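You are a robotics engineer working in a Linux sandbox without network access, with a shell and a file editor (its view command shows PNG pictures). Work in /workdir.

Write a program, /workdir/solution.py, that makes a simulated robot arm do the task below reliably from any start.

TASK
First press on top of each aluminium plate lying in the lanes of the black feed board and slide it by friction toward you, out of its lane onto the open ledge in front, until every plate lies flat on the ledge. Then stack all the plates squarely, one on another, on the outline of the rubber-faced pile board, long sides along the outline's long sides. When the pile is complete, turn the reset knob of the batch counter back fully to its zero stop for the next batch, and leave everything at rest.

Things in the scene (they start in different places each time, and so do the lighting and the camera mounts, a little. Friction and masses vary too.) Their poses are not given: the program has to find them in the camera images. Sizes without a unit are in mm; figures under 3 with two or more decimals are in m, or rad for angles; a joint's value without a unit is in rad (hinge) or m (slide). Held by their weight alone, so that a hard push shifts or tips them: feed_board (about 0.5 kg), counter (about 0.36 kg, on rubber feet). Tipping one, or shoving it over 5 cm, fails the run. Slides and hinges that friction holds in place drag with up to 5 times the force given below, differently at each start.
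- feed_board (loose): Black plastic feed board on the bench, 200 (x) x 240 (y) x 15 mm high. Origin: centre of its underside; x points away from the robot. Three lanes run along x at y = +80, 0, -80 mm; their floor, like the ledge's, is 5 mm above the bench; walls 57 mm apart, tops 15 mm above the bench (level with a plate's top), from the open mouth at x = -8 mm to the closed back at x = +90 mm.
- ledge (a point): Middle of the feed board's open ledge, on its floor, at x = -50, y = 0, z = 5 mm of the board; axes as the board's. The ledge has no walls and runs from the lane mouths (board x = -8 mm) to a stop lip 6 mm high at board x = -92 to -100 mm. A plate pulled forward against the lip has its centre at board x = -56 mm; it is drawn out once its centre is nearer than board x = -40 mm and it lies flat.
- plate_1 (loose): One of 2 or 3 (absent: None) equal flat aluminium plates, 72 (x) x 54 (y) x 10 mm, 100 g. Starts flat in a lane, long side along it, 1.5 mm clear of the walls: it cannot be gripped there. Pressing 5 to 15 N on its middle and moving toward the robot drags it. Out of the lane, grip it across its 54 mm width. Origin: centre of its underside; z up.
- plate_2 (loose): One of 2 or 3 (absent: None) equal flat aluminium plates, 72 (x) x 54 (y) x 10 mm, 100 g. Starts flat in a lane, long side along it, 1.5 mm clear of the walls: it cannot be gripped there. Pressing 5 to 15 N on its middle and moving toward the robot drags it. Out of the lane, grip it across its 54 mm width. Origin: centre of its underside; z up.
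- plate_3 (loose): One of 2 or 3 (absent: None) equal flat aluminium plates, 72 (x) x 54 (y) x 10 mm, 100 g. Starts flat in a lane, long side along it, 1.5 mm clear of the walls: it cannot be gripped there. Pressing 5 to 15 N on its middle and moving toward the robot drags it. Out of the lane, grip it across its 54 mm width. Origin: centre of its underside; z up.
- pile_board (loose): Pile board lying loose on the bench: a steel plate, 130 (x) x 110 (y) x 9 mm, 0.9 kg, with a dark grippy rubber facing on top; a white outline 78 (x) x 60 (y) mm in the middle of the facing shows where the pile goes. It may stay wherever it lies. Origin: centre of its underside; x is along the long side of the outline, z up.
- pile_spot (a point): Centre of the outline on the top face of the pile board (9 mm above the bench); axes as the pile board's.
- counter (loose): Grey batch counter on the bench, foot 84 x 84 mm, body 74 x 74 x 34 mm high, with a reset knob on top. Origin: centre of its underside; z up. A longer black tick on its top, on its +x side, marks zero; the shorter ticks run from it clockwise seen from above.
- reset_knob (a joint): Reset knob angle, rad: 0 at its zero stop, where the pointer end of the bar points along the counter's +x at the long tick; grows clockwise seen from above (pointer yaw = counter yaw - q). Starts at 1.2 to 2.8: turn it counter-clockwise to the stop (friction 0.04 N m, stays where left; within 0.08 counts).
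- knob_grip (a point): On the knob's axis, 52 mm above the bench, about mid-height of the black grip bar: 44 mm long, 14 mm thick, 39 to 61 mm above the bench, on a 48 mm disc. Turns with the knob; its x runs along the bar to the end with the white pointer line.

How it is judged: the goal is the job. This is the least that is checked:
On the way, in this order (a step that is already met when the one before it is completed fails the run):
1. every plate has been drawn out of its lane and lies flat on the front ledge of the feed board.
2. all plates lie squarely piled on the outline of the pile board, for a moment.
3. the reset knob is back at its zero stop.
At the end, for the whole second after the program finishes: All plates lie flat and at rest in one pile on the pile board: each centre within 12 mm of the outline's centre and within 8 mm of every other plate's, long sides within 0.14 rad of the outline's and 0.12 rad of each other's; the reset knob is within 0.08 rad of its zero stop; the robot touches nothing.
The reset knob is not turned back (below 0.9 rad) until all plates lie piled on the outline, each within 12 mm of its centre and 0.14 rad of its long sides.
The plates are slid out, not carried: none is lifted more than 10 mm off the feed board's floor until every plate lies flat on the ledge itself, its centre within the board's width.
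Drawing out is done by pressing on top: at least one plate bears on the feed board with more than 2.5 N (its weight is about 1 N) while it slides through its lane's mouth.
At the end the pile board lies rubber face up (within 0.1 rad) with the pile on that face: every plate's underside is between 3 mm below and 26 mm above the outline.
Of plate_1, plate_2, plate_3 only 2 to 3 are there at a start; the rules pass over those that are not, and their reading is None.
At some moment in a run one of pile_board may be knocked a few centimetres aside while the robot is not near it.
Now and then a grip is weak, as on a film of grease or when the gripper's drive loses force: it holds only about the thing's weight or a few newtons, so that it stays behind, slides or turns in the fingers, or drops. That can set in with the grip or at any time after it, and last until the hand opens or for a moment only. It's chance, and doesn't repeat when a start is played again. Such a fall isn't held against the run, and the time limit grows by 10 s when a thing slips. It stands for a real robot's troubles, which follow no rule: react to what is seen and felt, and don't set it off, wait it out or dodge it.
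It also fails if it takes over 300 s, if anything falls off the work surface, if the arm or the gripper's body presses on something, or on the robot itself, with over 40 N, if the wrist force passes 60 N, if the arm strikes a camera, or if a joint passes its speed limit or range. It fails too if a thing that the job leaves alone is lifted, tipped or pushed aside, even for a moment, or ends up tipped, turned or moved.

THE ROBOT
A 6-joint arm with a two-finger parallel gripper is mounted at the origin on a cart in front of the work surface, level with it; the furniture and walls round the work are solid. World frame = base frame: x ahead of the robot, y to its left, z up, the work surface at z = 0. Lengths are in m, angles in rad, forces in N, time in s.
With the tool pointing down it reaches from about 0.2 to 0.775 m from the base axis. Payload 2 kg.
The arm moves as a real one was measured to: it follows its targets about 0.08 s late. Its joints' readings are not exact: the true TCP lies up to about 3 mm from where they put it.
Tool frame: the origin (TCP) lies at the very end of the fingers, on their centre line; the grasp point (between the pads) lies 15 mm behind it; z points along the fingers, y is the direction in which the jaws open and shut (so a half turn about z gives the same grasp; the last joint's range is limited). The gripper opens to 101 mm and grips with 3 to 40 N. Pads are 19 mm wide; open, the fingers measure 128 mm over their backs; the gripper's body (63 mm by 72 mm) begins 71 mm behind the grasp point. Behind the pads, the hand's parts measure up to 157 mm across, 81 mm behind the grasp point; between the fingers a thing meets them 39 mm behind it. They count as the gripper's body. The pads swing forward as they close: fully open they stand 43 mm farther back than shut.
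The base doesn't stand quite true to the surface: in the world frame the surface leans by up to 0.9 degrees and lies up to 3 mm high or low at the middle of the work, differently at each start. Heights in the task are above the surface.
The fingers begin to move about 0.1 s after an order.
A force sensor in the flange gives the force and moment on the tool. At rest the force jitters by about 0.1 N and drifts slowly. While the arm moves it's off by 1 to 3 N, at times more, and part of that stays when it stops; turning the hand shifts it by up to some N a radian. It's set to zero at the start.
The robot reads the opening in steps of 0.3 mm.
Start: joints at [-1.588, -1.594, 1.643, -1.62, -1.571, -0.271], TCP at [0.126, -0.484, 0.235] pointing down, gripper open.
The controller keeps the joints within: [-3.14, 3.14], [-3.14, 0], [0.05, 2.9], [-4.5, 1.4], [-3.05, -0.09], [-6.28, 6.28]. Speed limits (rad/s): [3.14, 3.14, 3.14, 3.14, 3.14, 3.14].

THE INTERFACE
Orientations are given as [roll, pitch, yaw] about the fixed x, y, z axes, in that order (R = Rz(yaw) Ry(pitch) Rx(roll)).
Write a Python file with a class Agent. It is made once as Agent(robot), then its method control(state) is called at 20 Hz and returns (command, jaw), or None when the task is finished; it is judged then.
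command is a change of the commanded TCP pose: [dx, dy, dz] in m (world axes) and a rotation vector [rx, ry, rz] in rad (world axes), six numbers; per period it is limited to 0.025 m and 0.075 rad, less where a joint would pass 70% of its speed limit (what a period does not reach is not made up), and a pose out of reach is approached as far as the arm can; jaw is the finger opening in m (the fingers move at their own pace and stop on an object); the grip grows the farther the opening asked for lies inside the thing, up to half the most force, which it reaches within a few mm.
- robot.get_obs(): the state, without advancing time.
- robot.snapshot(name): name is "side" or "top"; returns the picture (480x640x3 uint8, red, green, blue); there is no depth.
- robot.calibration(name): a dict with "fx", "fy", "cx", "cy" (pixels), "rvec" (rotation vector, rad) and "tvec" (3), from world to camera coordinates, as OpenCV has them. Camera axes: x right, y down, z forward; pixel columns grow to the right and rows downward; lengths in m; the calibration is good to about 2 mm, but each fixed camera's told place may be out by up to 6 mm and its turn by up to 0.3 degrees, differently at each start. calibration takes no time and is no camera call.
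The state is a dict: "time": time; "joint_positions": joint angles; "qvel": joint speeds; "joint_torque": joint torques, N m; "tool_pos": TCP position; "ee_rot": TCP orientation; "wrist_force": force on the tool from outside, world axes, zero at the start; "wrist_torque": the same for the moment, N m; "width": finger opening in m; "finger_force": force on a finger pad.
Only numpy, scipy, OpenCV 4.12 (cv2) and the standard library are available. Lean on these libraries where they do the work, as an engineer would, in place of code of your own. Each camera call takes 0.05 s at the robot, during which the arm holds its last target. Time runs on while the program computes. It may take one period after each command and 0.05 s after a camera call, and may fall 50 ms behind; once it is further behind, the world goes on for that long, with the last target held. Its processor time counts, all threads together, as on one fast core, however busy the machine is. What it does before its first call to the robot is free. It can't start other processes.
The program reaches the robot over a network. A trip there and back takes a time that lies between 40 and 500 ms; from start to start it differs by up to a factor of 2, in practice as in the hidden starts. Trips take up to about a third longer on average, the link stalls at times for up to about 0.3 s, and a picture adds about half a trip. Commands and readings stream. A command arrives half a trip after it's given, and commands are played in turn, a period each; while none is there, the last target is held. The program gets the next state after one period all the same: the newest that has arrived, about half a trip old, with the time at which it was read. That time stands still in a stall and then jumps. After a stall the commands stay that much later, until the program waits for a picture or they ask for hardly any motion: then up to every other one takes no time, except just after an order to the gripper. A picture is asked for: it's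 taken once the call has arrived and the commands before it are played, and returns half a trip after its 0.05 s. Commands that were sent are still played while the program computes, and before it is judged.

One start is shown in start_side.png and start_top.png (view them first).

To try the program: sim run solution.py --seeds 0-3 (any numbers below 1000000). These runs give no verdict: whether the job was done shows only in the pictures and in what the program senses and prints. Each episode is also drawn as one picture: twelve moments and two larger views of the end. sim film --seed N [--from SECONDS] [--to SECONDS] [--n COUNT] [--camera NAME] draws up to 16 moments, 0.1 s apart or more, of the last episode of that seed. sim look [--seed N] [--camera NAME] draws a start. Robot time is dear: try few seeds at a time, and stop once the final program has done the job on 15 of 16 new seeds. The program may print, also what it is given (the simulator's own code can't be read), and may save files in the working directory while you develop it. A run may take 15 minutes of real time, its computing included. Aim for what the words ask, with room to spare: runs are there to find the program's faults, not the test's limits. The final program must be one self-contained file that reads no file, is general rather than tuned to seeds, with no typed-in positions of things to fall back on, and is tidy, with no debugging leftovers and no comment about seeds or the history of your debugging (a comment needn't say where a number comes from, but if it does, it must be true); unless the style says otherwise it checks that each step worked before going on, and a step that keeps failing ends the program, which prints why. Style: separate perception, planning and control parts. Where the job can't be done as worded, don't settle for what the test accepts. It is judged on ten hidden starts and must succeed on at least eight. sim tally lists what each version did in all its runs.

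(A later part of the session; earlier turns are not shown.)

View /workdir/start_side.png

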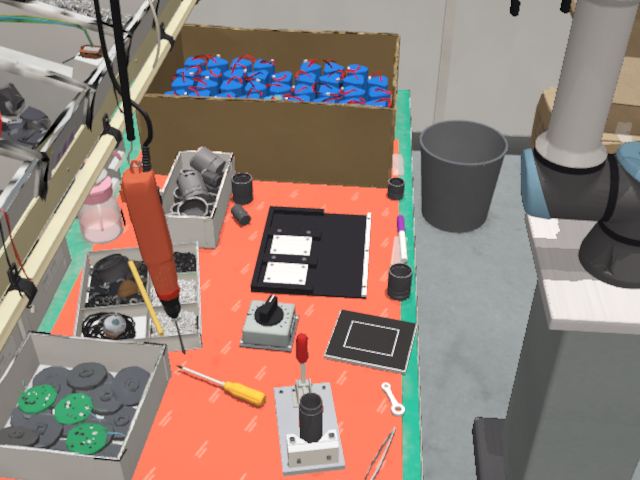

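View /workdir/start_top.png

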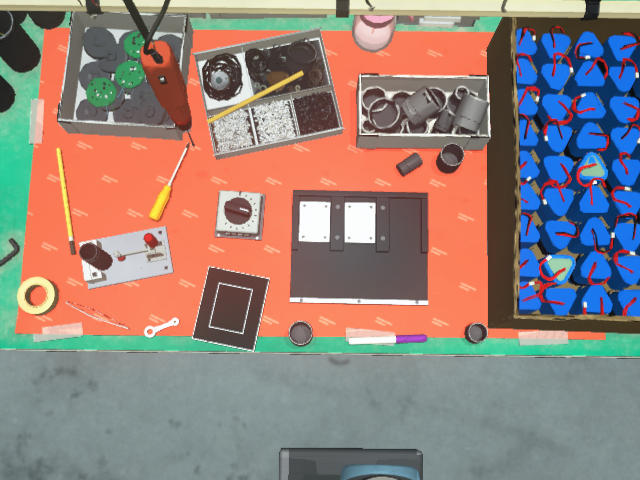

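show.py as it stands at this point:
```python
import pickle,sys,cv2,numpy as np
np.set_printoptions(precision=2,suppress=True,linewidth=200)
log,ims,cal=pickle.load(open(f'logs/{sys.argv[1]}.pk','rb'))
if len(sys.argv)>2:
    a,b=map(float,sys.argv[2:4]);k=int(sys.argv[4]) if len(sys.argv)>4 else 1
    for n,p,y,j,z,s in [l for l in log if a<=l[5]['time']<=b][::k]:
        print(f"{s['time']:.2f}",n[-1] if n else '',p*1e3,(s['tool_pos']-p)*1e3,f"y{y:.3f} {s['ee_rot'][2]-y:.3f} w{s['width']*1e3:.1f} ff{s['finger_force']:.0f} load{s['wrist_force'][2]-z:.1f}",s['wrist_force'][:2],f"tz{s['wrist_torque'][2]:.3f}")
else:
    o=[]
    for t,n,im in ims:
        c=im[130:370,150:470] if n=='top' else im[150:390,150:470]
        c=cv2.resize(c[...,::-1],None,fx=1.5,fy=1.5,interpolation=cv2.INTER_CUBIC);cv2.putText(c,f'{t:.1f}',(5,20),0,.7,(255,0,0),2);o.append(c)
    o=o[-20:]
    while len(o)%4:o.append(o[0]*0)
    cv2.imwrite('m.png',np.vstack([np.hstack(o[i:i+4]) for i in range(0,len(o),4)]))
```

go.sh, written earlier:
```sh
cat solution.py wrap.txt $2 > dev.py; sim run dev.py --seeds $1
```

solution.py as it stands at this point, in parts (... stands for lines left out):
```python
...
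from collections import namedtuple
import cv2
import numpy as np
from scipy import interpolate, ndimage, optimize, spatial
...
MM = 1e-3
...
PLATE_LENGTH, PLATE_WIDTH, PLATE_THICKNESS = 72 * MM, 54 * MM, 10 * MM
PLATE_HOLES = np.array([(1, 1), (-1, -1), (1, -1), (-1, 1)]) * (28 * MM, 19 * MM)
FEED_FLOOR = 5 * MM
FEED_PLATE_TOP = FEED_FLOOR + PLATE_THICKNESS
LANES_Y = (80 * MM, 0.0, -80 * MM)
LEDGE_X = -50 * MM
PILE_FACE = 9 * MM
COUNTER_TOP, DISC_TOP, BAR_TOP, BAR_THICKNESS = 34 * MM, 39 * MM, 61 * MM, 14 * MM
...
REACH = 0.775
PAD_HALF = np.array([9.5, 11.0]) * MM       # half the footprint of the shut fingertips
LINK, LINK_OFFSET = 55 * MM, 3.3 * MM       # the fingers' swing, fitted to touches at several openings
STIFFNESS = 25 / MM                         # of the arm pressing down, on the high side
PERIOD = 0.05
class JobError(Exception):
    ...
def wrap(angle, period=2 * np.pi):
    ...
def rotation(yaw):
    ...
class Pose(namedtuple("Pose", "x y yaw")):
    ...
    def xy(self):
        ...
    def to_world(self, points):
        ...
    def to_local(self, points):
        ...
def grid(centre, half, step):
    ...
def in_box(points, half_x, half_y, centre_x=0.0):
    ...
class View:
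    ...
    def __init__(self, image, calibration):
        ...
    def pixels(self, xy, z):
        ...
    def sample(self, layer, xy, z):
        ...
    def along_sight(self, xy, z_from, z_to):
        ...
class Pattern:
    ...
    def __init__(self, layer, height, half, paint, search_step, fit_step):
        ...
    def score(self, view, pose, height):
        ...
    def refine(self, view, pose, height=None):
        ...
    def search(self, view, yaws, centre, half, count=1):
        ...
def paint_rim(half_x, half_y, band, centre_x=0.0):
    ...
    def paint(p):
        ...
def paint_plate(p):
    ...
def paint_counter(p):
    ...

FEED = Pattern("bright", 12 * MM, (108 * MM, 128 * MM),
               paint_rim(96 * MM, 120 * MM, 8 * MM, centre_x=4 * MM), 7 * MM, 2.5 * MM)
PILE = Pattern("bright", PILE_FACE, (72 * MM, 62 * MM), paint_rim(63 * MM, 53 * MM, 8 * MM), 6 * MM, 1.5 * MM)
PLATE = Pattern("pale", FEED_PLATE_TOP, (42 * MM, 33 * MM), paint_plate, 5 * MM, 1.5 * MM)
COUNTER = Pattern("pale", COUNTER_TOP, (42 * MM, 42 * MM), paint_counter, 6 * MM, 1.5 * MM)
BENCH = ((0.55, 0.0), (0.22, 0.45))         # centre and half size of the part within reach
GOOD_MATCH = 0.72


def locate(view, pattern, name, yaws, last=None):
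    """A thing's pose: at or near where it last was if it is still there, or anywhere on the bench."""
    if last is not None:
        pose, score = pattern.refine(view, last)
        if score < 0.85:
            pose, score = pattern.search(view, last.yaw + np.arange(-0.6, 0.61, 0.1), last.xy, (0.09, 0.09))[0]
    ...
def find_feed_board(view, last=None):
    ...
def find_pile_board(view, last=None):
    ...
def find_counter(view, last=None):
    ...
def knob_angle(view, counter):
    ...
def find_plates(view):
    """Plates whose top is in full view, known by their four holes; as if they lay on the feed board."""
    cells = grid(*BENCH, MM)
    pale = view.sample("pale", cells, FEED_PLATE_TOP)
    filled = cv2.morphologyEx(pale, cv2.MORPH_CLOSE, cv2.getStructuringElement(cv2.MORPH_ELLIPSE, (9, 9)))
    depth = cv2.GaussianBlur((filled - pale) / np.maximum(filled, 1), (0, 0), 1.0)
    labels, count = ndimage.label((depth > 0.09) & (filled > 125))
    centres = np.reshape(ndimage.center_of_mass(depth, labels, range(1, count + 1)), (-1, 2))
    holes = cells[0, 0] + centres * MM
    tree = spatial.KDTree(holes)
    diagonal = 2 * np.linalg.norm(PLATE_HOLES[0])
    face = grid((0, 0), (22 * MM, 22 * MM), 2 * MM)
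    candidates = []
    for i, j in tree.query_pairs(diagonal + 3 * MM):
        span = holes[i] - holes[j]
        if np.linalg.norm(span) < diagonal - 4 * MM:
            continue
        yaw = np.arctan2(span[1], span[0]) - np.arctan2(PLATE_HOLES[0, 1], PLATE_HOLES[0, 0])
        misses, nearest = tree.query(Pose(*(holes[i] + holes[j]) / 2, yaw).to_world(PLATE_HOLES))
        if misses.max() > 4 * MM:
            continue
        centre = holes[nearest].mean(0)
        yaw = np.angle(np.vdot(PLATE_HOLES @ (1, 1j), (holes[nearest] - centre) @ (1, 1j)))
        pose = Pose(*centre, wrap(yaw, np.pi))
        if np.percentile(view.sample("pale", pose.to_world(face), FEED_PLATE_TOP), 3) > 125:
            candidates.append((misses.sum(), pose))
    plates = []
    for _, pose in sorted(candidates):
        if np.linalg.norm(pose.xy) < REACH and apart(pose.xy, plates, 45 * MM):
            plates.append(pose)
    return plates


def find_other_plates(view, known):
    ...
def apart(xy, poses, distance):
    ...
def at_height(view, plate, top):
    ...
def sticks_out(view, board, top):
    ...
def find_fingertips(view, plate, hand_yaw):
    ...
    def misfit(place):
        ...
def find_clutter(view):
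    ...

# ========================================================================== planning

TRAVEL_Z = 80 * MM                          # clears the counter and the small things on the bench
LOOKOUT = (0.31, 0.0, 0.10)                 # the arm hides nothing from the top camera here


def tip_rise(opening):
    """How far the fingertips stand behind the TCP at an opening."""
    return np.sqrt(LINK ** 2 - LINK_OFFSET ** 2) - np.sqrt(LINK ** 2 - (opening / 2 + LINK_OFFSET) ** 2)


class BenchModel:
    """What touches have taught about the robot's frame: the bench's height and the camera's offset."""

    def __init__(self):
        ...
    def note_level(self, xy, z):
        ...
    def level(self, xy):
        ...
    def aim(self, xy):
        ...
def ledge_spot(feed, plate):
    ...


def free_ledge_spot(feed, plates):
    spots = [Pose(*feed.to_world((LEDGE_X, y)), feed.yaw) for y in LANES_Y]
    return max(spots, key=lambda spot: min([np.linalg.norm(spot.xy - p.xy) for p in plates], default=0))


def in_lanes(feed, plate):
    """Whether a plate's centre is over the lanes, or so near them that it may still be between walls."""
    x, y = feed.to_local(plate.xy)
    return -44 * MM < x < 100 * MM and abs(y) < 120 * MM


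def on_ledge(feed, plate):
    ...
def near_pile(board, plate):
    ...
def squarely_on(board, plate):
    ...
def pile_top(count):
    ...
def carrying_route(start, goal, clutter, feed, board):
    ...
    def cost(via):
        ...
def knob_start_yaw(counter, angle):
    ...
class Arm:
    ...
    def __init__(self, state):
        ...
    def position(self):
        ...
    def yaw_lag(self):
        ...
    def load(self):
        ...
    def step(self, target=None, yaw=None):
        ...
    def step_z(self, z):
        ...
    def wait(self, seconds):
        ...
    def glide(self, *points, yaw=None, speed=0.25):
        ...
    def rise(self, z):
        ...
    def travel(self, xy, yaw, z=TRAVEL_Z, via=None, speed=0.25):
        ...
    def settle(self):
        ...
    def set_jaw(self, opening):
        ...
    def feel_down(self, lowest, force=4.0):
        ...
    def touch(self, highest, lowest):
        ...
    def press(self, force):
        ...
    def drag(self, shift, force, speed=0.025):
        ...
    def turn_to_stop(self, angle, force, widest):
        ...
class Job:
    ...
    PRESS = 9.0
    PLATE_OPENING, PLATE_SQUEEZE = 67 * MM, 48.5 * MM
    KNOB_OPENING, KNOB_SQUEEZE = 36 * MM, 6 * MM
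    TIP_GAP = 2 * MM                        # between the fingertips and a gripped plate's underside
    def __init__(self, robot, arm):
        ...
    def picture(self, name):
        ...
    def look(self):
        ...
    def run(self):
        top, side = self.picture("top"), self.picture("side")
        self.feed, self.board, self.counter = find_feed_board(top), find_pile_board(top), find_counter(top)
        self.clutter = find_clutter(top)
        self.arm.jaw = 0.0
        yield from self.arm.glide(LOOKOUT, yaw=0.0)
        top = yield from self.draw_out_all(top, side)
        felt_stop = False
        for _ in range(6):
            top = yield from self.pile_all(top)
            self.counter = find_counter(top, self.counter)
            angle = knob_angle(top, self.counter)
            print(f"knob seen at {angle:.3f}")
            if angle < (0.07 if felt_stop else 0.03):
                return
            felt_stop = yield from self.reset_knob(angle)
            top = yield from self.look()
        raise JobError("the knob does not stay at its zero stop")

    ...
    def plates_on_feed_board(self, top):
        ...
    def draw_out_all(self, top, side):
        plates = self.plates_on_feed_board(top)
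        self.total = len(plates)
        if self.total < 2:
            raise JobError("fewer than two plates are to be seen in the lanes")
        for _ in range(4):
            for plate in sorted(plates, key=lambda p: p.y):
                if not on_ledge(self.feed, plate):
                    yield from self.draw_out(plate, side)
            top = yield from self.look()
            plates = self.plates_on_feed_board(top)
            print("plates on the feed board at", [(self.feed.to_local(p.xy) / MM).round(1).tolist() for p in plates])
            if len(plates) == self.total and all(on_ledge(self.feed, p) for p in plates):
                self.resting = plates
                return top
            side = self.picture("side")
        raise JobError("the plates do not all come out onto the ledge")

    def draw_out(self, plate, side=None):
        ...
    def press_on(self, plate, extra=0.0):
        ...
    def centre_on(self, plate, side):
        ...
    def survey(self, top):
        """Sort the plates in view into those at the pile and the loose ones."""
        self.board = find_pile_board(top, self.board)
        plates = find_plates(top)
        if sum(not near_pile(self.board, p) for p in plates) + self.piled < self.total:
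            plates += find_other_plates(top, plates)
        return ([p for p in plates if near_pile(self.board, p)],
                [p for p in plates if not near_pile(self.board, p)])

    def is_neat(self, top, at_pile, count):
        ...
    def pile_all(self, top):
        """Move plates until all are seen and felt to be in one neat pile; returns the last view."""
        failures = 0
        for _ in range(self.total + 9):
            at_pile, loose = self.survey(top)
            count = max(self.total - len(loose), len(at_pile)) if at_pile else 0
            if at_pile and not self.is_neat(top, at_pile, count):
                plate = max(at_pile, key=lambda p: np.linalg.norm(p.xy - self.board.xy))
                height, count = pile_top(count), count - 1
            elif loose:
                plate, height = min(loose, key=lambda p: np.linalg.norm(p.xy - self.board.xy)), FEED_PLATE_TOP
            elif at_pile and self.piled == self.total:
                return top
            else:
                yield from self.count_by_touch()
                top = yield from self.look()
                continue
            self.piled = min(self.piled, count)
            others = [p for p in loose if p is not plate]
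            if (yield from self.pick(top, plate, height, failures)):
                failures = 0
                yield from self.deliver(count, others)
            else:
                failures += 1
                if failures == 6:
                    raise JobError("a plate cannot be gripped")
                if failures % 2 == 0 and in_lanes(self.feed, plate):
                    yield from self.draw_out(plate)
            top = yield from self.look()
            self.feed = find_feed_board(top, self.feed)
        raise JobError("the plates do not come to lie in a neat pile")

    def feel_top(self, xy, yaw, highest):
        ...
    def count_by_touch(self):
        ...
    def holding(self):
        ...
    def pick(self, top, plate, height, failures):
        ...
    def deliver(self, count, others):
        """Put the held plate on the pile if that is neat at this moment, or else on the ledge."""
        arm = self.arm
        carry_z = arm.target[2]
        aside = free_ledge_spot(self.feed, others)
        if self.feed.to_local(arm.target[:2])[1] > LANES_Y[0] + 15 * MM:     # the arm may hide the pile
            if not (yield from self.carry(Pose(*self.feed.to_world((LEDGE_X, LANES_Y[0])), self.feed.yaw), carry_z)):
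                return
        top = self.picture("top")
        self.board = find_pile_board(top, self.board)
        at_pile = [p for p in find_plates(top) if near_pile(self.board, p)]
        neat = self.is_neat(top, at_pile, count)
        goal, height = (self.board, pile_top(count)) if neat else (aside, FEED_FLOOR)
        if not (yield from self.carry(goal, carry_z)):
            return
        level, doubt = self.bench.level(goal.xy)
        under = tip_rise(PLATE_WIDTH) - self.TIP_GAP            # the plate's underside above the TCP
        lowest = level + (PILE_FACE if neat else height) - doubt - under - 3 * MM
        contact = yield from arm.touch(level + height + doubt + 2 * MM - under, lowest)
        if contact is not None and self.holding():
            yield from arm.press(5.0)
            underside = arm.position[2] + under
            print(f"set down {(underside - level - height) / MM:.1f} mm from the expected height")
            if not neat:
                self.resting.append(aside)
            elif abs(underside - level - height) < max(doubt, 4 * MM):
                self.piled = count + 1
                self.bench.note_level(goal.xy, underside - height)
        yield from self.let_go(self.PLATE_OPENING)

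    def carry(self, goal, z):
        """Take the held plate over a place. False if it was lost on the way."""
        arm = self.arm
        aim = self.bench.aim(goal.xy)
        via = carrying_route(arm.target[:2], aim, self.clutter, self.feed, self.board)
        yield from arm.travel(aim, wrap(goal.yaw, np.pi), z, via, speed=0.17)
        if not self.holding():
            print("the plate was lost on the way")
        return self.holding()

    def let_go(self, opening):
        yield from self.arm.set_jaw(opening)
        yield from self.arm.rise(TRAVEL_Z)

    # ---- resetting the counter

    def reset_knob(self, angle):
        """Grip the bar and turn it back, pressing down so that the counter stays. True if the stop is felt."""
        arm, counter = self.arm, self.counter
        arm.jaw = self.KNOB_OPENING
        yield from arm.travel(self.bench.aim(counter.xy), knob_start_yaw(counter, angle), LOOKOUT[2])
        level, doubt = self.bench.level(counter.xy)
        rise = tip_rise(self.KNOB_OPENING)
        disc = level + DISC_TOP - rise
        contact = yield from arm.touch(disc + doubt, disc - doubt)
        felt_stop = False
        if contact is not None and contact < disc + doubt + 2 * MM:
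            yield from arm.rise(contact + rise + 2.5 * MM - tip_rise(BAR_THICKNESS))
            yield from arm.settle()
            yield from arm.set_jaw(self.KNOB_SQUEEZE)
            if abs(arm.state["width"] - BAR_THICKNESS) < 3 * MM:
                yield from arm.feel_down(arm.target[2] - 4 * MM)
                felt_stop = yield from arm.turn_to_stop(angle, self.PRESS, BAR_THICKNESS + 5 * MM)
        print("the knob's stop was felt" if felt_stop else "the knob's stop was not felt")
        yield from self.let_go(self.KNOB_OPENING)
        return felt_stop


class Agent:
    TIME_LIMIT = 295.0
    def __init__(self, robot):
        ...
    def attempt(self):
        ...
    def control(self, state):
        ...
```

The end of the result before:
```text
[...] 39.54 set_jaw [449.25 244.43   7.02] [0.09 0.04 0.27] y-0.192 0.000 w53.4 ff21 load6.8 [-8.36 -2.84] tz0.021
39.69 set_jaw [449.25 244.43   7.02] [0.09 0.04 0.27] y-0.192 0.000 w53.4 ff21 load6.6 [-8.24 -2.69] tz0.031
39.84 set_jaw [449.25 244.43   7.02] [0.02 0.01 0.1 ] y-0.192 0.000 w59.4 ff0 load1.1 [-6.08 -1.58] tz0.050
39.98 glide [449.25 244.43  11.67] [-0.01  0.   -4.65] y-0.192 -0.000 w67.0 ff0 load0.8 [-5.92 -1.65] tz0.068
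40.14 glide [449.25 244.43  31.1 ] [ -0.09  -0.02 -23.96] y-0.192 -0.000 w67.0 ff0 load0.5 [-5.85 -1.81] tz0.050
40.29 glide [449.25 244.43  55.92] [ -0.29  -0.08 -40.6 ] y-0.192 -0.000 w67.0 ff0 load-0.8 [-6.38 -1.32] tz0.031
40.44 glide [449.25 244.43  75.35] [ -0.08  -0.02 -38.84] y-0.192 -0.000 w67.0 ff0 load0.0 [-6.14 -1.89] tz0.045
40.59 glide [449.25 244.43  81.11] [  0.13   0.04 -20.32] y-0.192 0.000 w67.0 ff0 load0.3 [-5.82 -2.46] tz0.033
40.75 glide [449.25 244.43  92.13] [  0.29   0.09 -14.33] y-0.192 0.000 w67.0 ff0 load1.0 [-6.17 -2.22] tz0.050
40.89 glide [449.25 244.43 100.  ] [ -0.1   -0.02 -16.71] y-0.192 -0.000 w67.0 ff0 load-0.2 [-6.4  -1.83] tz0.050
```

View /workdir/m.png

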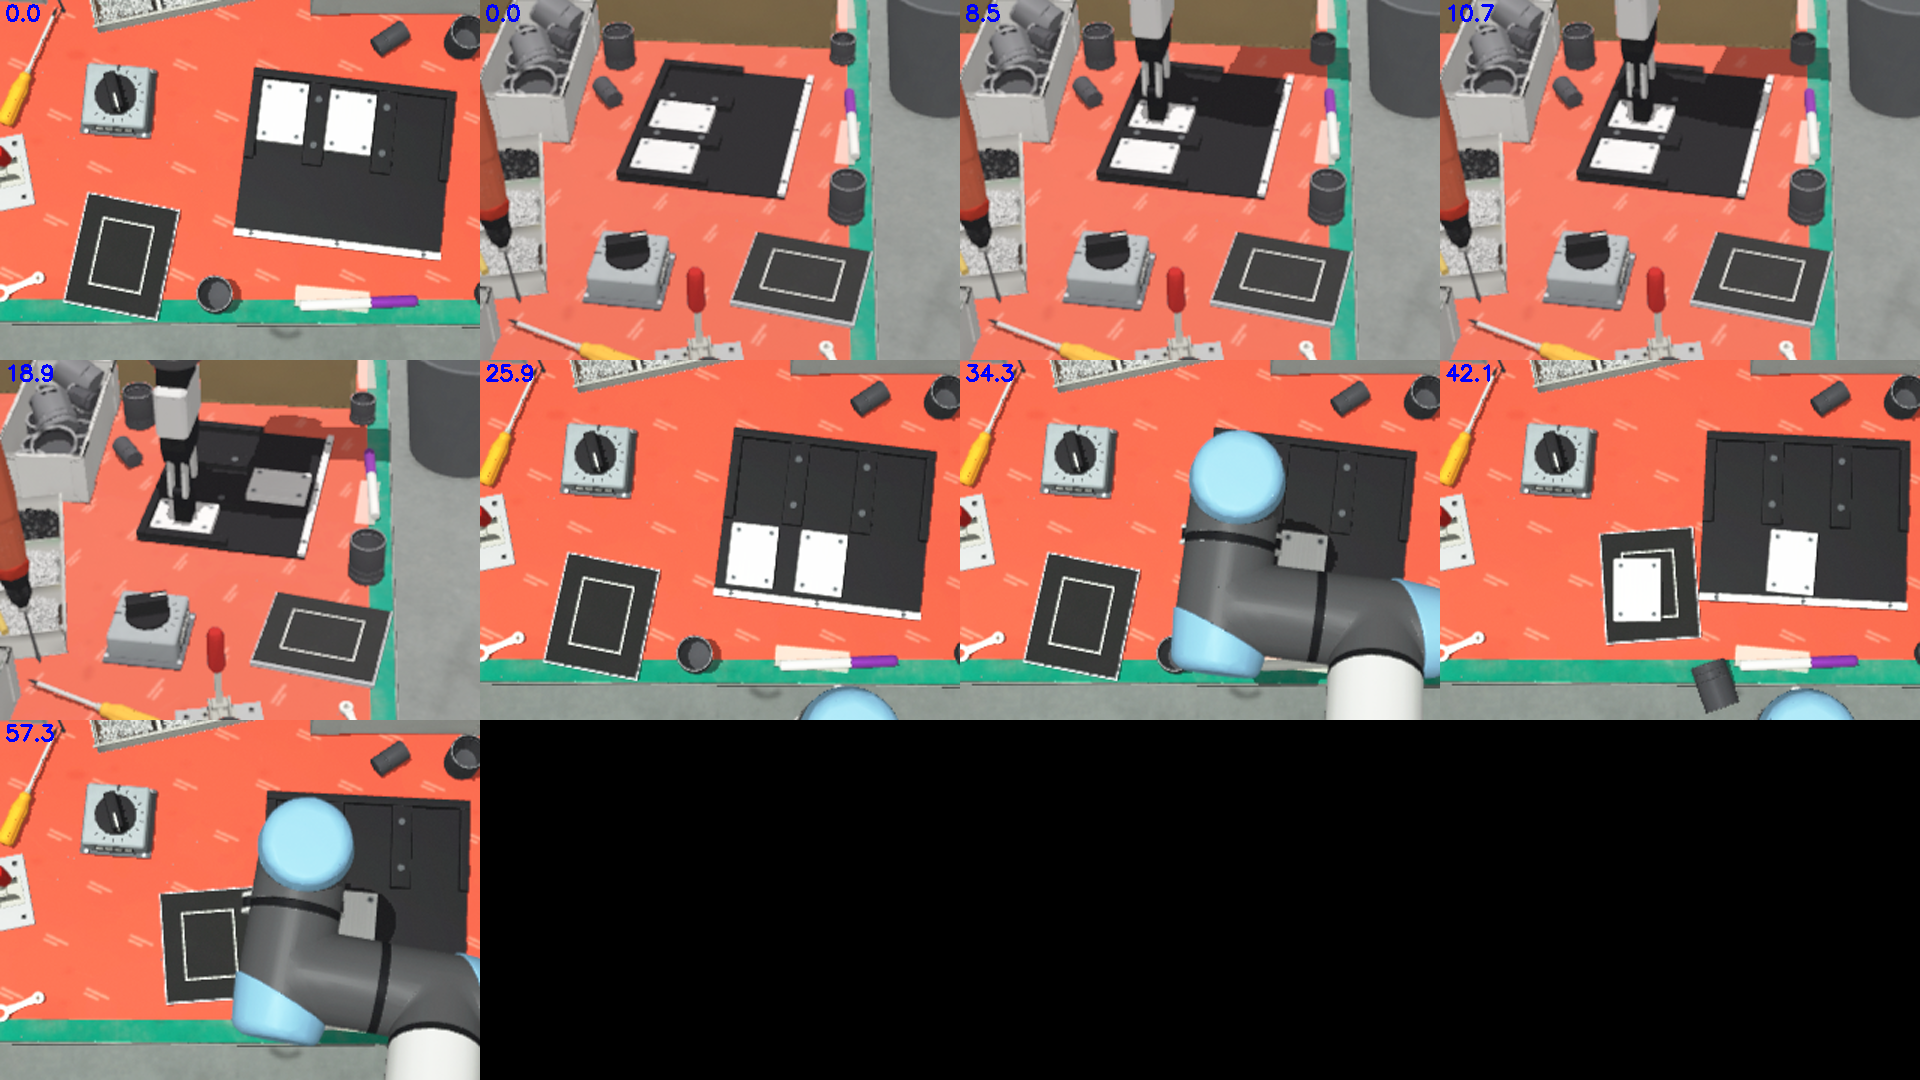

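```bash
cd /workdir; sim film --seed 0 --from 40.2 --to 42.4 --n 12 --camera side; python3 show.py 4427 40.5 43 2
```

```text
picture: /workdir/pics/part_0_0.png
40.54 glide [449.25 244.43  80.  ] [  0.07   0.03 -26.98] y-0.192 0.000 w67.0 ff0 load0.6 [-5.22 -2.24] tz0.053
40.64 glide [449.25 244.43  83.97] [  0.18   0.06 -16.26] y-0.192 0.000 w67.0 ff0 load1.6 [-6.09 -2.26] tz0.044
40.75 glide [449.25 244.43  92.13] [  0.29   0.09 -14.33] y-0.192 0.000 w67.0 ff0 load1.0 [-6.17 -2.22] tz0.050
40.83 glide [449.25 244.43  98.89] [  0.1    0.03 -18.15] y-0.192 0.000 w67.0 ff0 load-0.4 [-6.49 -1.84] tz0.064
40.95 glide [448.54 243.19 100.  ] [  0.59   1.21 -12.7 ] y-0.191 -0.001 w67.0 ff0 load-0.3 [-6.21 -2.56] tz0.043
41.03 glide [443.26 233.93 100.  ] [ 5.99 10.51 -6.06] y-0.184 -0.008 w67.0 ff0 load0.5 [-6.34 -1.7 ] tz0.051
41.12 glide [433.63 217.03 100.  ] [15.8  27.36 -1.  ] y-0.170 -0.021 w67.0 ff0 load1.0 [-6.16 -1.59] tz0.034
41.24 glide [420.62 194.18 100.  ] [26.34 46.09  0.01] y-0.152 -0.036 w67.0 ff0 load0.7 [-5.15 -1.13] tz0.037
41.33 glide [405.19 167.09 100.  ] [36.38 63.81 -0.04] y-0.131 -0.050 w67.0 ff0 load0.5 [-4.78 -0.25] tz0.030
41.45 glide [388.31 137.46 100.  ] [40.05 70.1   0.  ] y-0.108 -0.055 w67.0 ff0 load-0.8 [-4.28 -2.42] tz0.031
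41.55 glide [370.94 106.97 100.  ] [43.41 75.85  0.09] y-0.084 -0.059 w67.0 ff0 load1.4 [-6.42 -2.06] tz0.047
41.64 glide [354.06  77.34 100.  ] [45.66 79.65  0.15] y-0.061 -0.062 w67.0 ff0 load0.5 [-6.5  -2.41] tz0.043
41.75 glide [338.63  50.25 100.  ] [42.62 74.21  0.21] y-0.039 -0.058 w67.0 ff0 load0.8 [-5.77 -1.45] tz0.043
41.84 glide [325.61  27.41 100.  ] [39.87 69.34  0.22] y-0.022 -0.054 w67.0 ff0 load0.3 [-7.63 -3.6 ] tz0.044
41.94 glide [315.98  10.5  100.  ] [33.08 57.45  0.2 ] y-0.008 -0.045 w67.0 ff0 load0.8 [-6.37 -3.68] tz0.042
42.04 glide [310.71   1.24 100.  ] [23.7  41.07  0.17] y-0.001 -0.033 w67.0 ff0 load0.5 [-5.84 -3.89] tz0.059
42.14 glide [311.01   0.95  99.88] [11.45 20.54  0.24] y0.000 -0.017 w67.0 ff0 load-0.0 [-6.5  -3.71] tz0.057
42.90 glide [318.52   7.98  98.99] [-8.53 -7.98  1.01] y0.000 -0.000 w67.0 ff0 load0.7 [-6.34 -2.65] tz0.070
43.00 glide [332.09  20.68  97.37] [-21.69 -20.29   2.57] y0.001 -0.001 w67.0 ff0 load0.9 [-6.69 -3.07] tz0.055
```

View /workdir/pics/part_0_0.png

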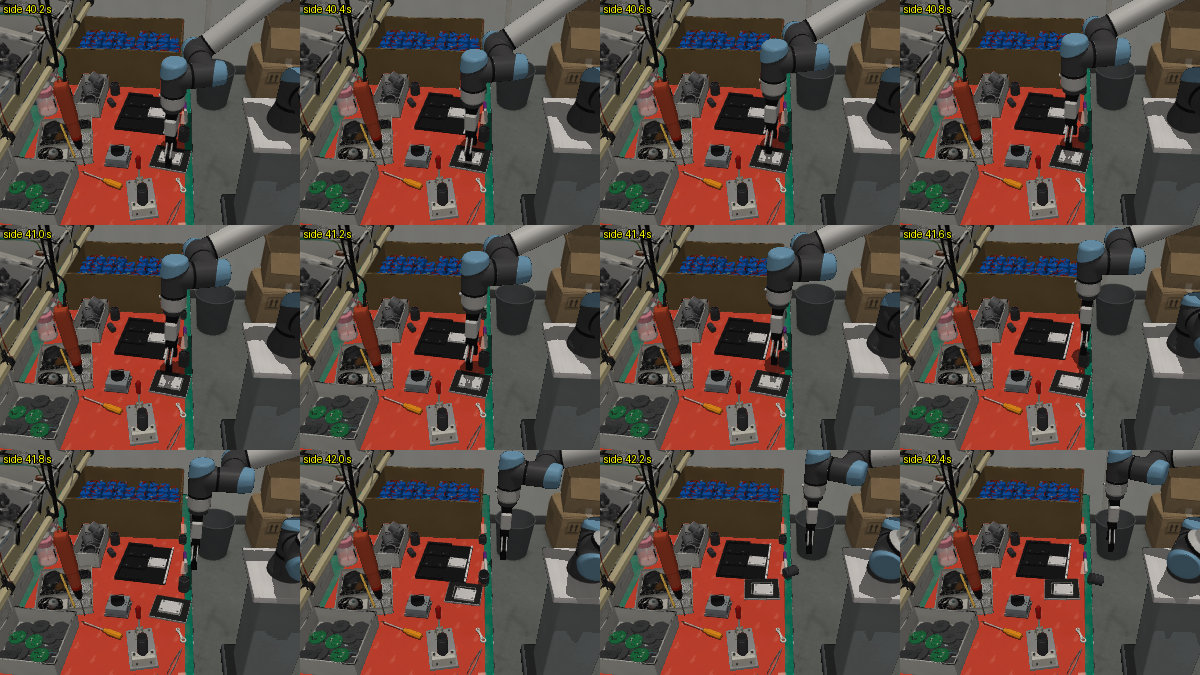

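```bash
cd /workdir; cat > ed.py <<'E'
def edit(pairs,f='solution.py'):
    s=open(f).read()
    for a,b in pairs:
        assert s.count(a)==1,(s.count(a),a)
        s=s.replace(a,b)
    open(f,'w').write(s)
E
python3 - <<'E'
from ed import edit
edit([
('''        if self.feed.to_local(arm.target[:2])[1] > LANES_Y[0] + 15 * MM:     # the arm may hide the pile
            if not (yield from self.carry(Pose(*self.feed.to_world((LEDGE_X, LANES_Y[0])), self.feed.yaw), carry_z)):
                return
        top = self.picture("top")
        self.board = find_pile_board(top, self.board)
''','''        top = yield from self.look_while_holding()
        if top is None:
            return
'''),
('''    def carry(self, goal, z):
        """Take the held plate over a place. False if it was lost on the way."""''','''    def look_while_holding(self):
        """Find the pile board anew from beside it. Returns the view, or None if the plate was lost."""
        for clearance in (ARM_SHADE, ARM_SHADE + 0.08):
            if self.arm.target[1] > self.board.y - clearance:
                if not (yield from self.carry(waiting_spot(self.feed, self.board, clearance))):
                    return None
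            top = self.picture("top")
            try:
                self.board = find_pile_board(top, self.board)
            except JobError:
                continue
            if self.arm.target[1] < self.board.y - ARM_SHADE + 10 * MM:
                return top
        raise JobError("the pile board is not to be seen")

    def carry(self, goal):
        """Take the held plate over a place. False if it was lost on the way."""'''),
('wrap(goal.yaw, np.pi), z, via,','wrap(goal.yaw, np.pi), arm.target[2], via,'),
('        carry_z = arm.target[2]\n',''),
('self.carry(goal, carry_z)','self.carry(goal)'),
('''def in_lanes(feed''','''def waiting_spot(feed, board, clearance):
    """A place over the ledge that lies `clearance` to the right of the pile board."""
    y = (board.y - clearance - 15 * MM - feed.to_world((LEDGE_X, 0))[1]) / np.cos(feed.yaw)
    return Pose(*feed.to_world((LEDGE_X, np.clip(y, LANES_Y[-1], LANES_Y[0]))), feed.yaw)


def in_lanes(feed'''),
('''

def tip_rise''','''ARM_SHADE = 0.14                            # nor a pile board this far to the left of the hand


def tip_rise'''),
('max(self.total - len(loose), len(at_pile)) if at_pile else 0','max(self.total - len(loose), len(at_pile))'),
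('''        self.board = find_pile_board(top, self.board)
        plates = find_plates(top)
''','''        self.feed, self.board = find_feed_board(top, self.feed), find_pile_board(top, self.board)
        self.counter, self.clutter = find_counter(top, self.counter), find_clutter(top)
        plates = find_plates(top)
'''),
('''            top = yield from self.look()
            self.feed = find_feed_board(top, self.feed)
''','''            top = yield from self.look()
'''),
('''        self.feed, self.board, self.counter = find_feed_board(top), find_pile_board(top), find_counter(top)
        self.clutter = find_clutter(top)
''',''),
('''            self.counter = find_counter(top, self.counter)
            angle''','''            angle'''),
('''        arm, counter = self.arm, self.counter
''','''        arm, counter = self.arm, self.counter
        before = self.pile_board_from_side()
'''),
('''        if contact is not None and contact < disc + doubt + 2 * MM:
''','''        if np.linalg.norm(self.pile_board_from_side().xy - before.xy) > 8 * MM:
            print("the pile board has moved: the knob must wait")
        elif contact is not None and contact < disc + doubt + 2 * MM:
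'''),
('''    def reset_knob(''','''    def pile_board_from_side(self):
        return PILE.search(self.picture("side"), [self.board.yaw], self.board.xy, (40 * MM, 40 * MM))[0][0]

    def reset_knob('''),
('(filled > 125)','(filled > PLATE_SHADE)'),('3) > 125:','3) > PLATE_SHADE:'),
('GOOD_MATCH = 0.72\n','GOOD_MATCH = 0.72\nPLATE_SHADE = 115                           # a plate is paler than this even in shadow\n'),
])
E
time sh go.sh 0-3
```

```text
seed 0: ran (105.99 s, 2.58 s of it while the program computed)
  peaks (forces smoothed over 0.04 s; joint_speed as a share of its limit): {'wrist_N': 17.98, 'joint_speed': 0.45}
  printed:
    [8.1] fingertips off the plate's middle by [ 6.4 -2. ]
    [10.3] fingertips off the plate's middle by [-0.2 -0. ]
    [18.6] fingertips off the plate's middle by [0.7 0.3]
    [25.6] plates on the feed board at [[-48.6, 0.3], [-48.8, 80.4]]
    [34.8] pile of 0: []
    [40.1] set down 1.7 mm from the expected height
    [42.7] pile of 1: [(-5.7, 14.2, -0.07)]
    [57.8] pile of 0: []
    [62.4] set down 1.1 mm from the expected height
    [64.8] pile of 1: [(-0.2, 3.6, -0.0)]
    [78.6] pile of 1: [(-0.2, 3.7, -0.001)]
    [83.1] set down -0.1 mm from the expected height
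    [85.5] pile of 2: [(1.5, 3.5, -0.002)]
    [85.5] knob seen at 2.767
    [101.0] the knob's stop was not felt
    [103.9] pile of 2: [(1.6, 3.5, -0.002)]
    [103.9] knob seen at 0.006
    [103.9] done
    [104.6] log 4427 offsets [[-6.1, 2.0], [-5.9, 2.0], [-6.3, 1.7]] levels [3.2, 3.2, 2.8, 4.0, 3.6, 5.3, 4.6, 4.5]
seed 1: ran (76.81 s, 1.81 s of it while the program computed)
  peaks (forces smoothed over 0.04 s; joint_speed as a share of its limit): {'wrist_N': 19.74, 'joint_speed': 0.54}
  printed:
    [8.9] fingertips off the plate's middle by [-3.4  5.9]
    [11.1] fingertips off the plate's middle by [-0. -0.]
    [20.2] fingertips off the plate's middle by [0.3 0.2]
    [26.8] plates on the feed board at [[-48.7, 79.8], [-48.5, -80.7]]
    [35.1] pile of 0: []
    [40.7] set down 0.2 mm from the expected height
    [43.6] pile of 1: [(-1.2, 2.1, 0.005)]
    [51.4] pile of 1: [(-1.2, 2.2, 0.004)]
    [57.4] set down -0.0 mm from the expected height
    [60.2] pile of 2: [(-1.2, 2.4, 0.005)]
    [60.2] knob seen at 1.652
    [72.1] the knob's stop was not felt
    [74.6] pile of 2: [(-1.2, 2.4, 0.004)]
    [74.6] knob seen at 0.029
    [74.6] done
    [75.4] log 71308 offsets [[3.8, -6.0], [3.8, -6.0], [4.0, -6.2]] levels [0.6, 0.6, 1.3, 0.7, 1.3, 0.9, 0.9]
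seed 2: ran (296.6 s, 4.01 s of it while the program computed)
  peaks (forces smoothed over 0.04 s; joint_speed as a share of its limit): {'wrist_N': 12.88, 'joint_speed': 0.33}
  printed:
    [9.2] fingertips off the plate's middle by [ 6.6 -2.2]
    [12.0] fingertips off the plate's middle by [ 0.  -0.1]
    [20.4] fingertips off the plate's middle by [0.3 0.3]
    [28.6] fingertips off the plate's middle by [1.  0.4]
    [35.8] plates on the feed board at [[-48.7, -0.2], [-48.9, 80.1], [-48.5, -80.3]]
    [44.5] pile of 0: []
    [50.3] set down 2.7 mm from the expected height
    [53.4] pile of 1: [(2.1, 5.3, 0.001)]
    [69.1] pile of 0: []
    [74.7] set down 0.4 mm from the expected height
    [77.8] pile of 1: [(-0.3, 5.3, 0.006)]
    [93.2] pile of 0: []
    [98.8] set down -0.0 mm from the expected height
    [102.0] pile of 1: [(-0.3, 5.3, 0.005)]
    [117.7] pile of 0: []
    [123.0] set down -0.0 mm from the expected height
    [126.1] pile of 1: [(-0.4, 5.3, 0.004)]
    [141.9] pile of 0: []
    [146.7] set down -0.7 mm from the expected height
    [149.8] pile of 1: [(-0.5, 5.3, 0.005)]
    [165.8] pile of 0: []
    [171.0] set down 0.7 mm from the expected height
    [174.1] pile of 1: [(-0.5, 5.2, 0.003)]
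    [189.6] pile of 0: []
    [194.9] set down 0.7 mm from the expected height
    [198.0] pile of 1: [(-0.4, 5.2, 0.003)]
    [214.2] pile of 0: []
    [219.7] set down -0.0 mm from the expected height
    [222.9] pile of 1: [(-0.5, 5.2, 0.003)]
    [238.5] pile of 0: []
    [243.8] set down 0.0 mm from the expected height
    [246.9] pile of 1: [(-0.4, 5.2, 0.004)]
    [262.7] pile of 0: []
    [268.4] set down -2.2 mm from the expected height
    [271.5] pile of 1: [(-0.2, 5.2, 0.007)]
    [286.7] pile of 0: []
    [292.4] set down 2.0 mm from the expected height
    [295.0] giving up: out of time
    [295.0] log 56903 offsets [[-6.2, 2.1], [-6.3, 2.2], [-6.2, 1.8], [-6.8, 1.7]] levels [-0.9, -1.0, -1.6, -0.1, -0.8, 0.8, 0.1, 3.5, 3.9, 3.9, 3.8, 3.2, 3.9, 3.9, 3.9, 3.9, 1.6, 3.6]
seed 3: ran (74.82 s, 2.19 s of it while the program computed)
  peaks (forces smoothed over 0.04 s; joint_speed as a share of its limit): {'wrist_N': 12.72, 'joint_speed': 0.33}
  printed:
    [10.3] fingertips off the plate's middle by [ 2.6 -7.5]
    [12.9] fingertips off the plate's middle by [-0.1  0.3]
    [22.4] fingertips off the plate's middle by [-0.   0.4]
    [29.1] plates on the feed board at [[-49.1, -0.5], [-48.7, -80.4]]
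    [38.0] pile of 0: []
    [43.8] set down 6.4 mm from the expected height
    [55.2] pile of 1: []
    [62.9] set down -4.9 mm from the expected height
    [65.7] pile of 2: [(-0.7, 3.8, 0.008)]
    [72.3] giving up: 1 of 2 plates are in the pile and no other is to be seen
    [73.4] log 398 offsets [[-2.3, 7.4], [-2.1, 7.1], [-1.7, 6.7]] levels [-1.0, -1.1, -2.9, -0.7, -2.7, 5.6]
seed 0 drawn, picture: /workdir/pics/film_28_0.png
seed 1 drawn, picture: /workdir/pics/film_28_1.png
seed 2 drawn, picture: /workdir/pics/film_28_2.png
seed 3 drawn, picture: /workdir/pics/film_28_3.png
4 run

real	9m54.967s
user	0m0.064s
sys	0m0.035s
```

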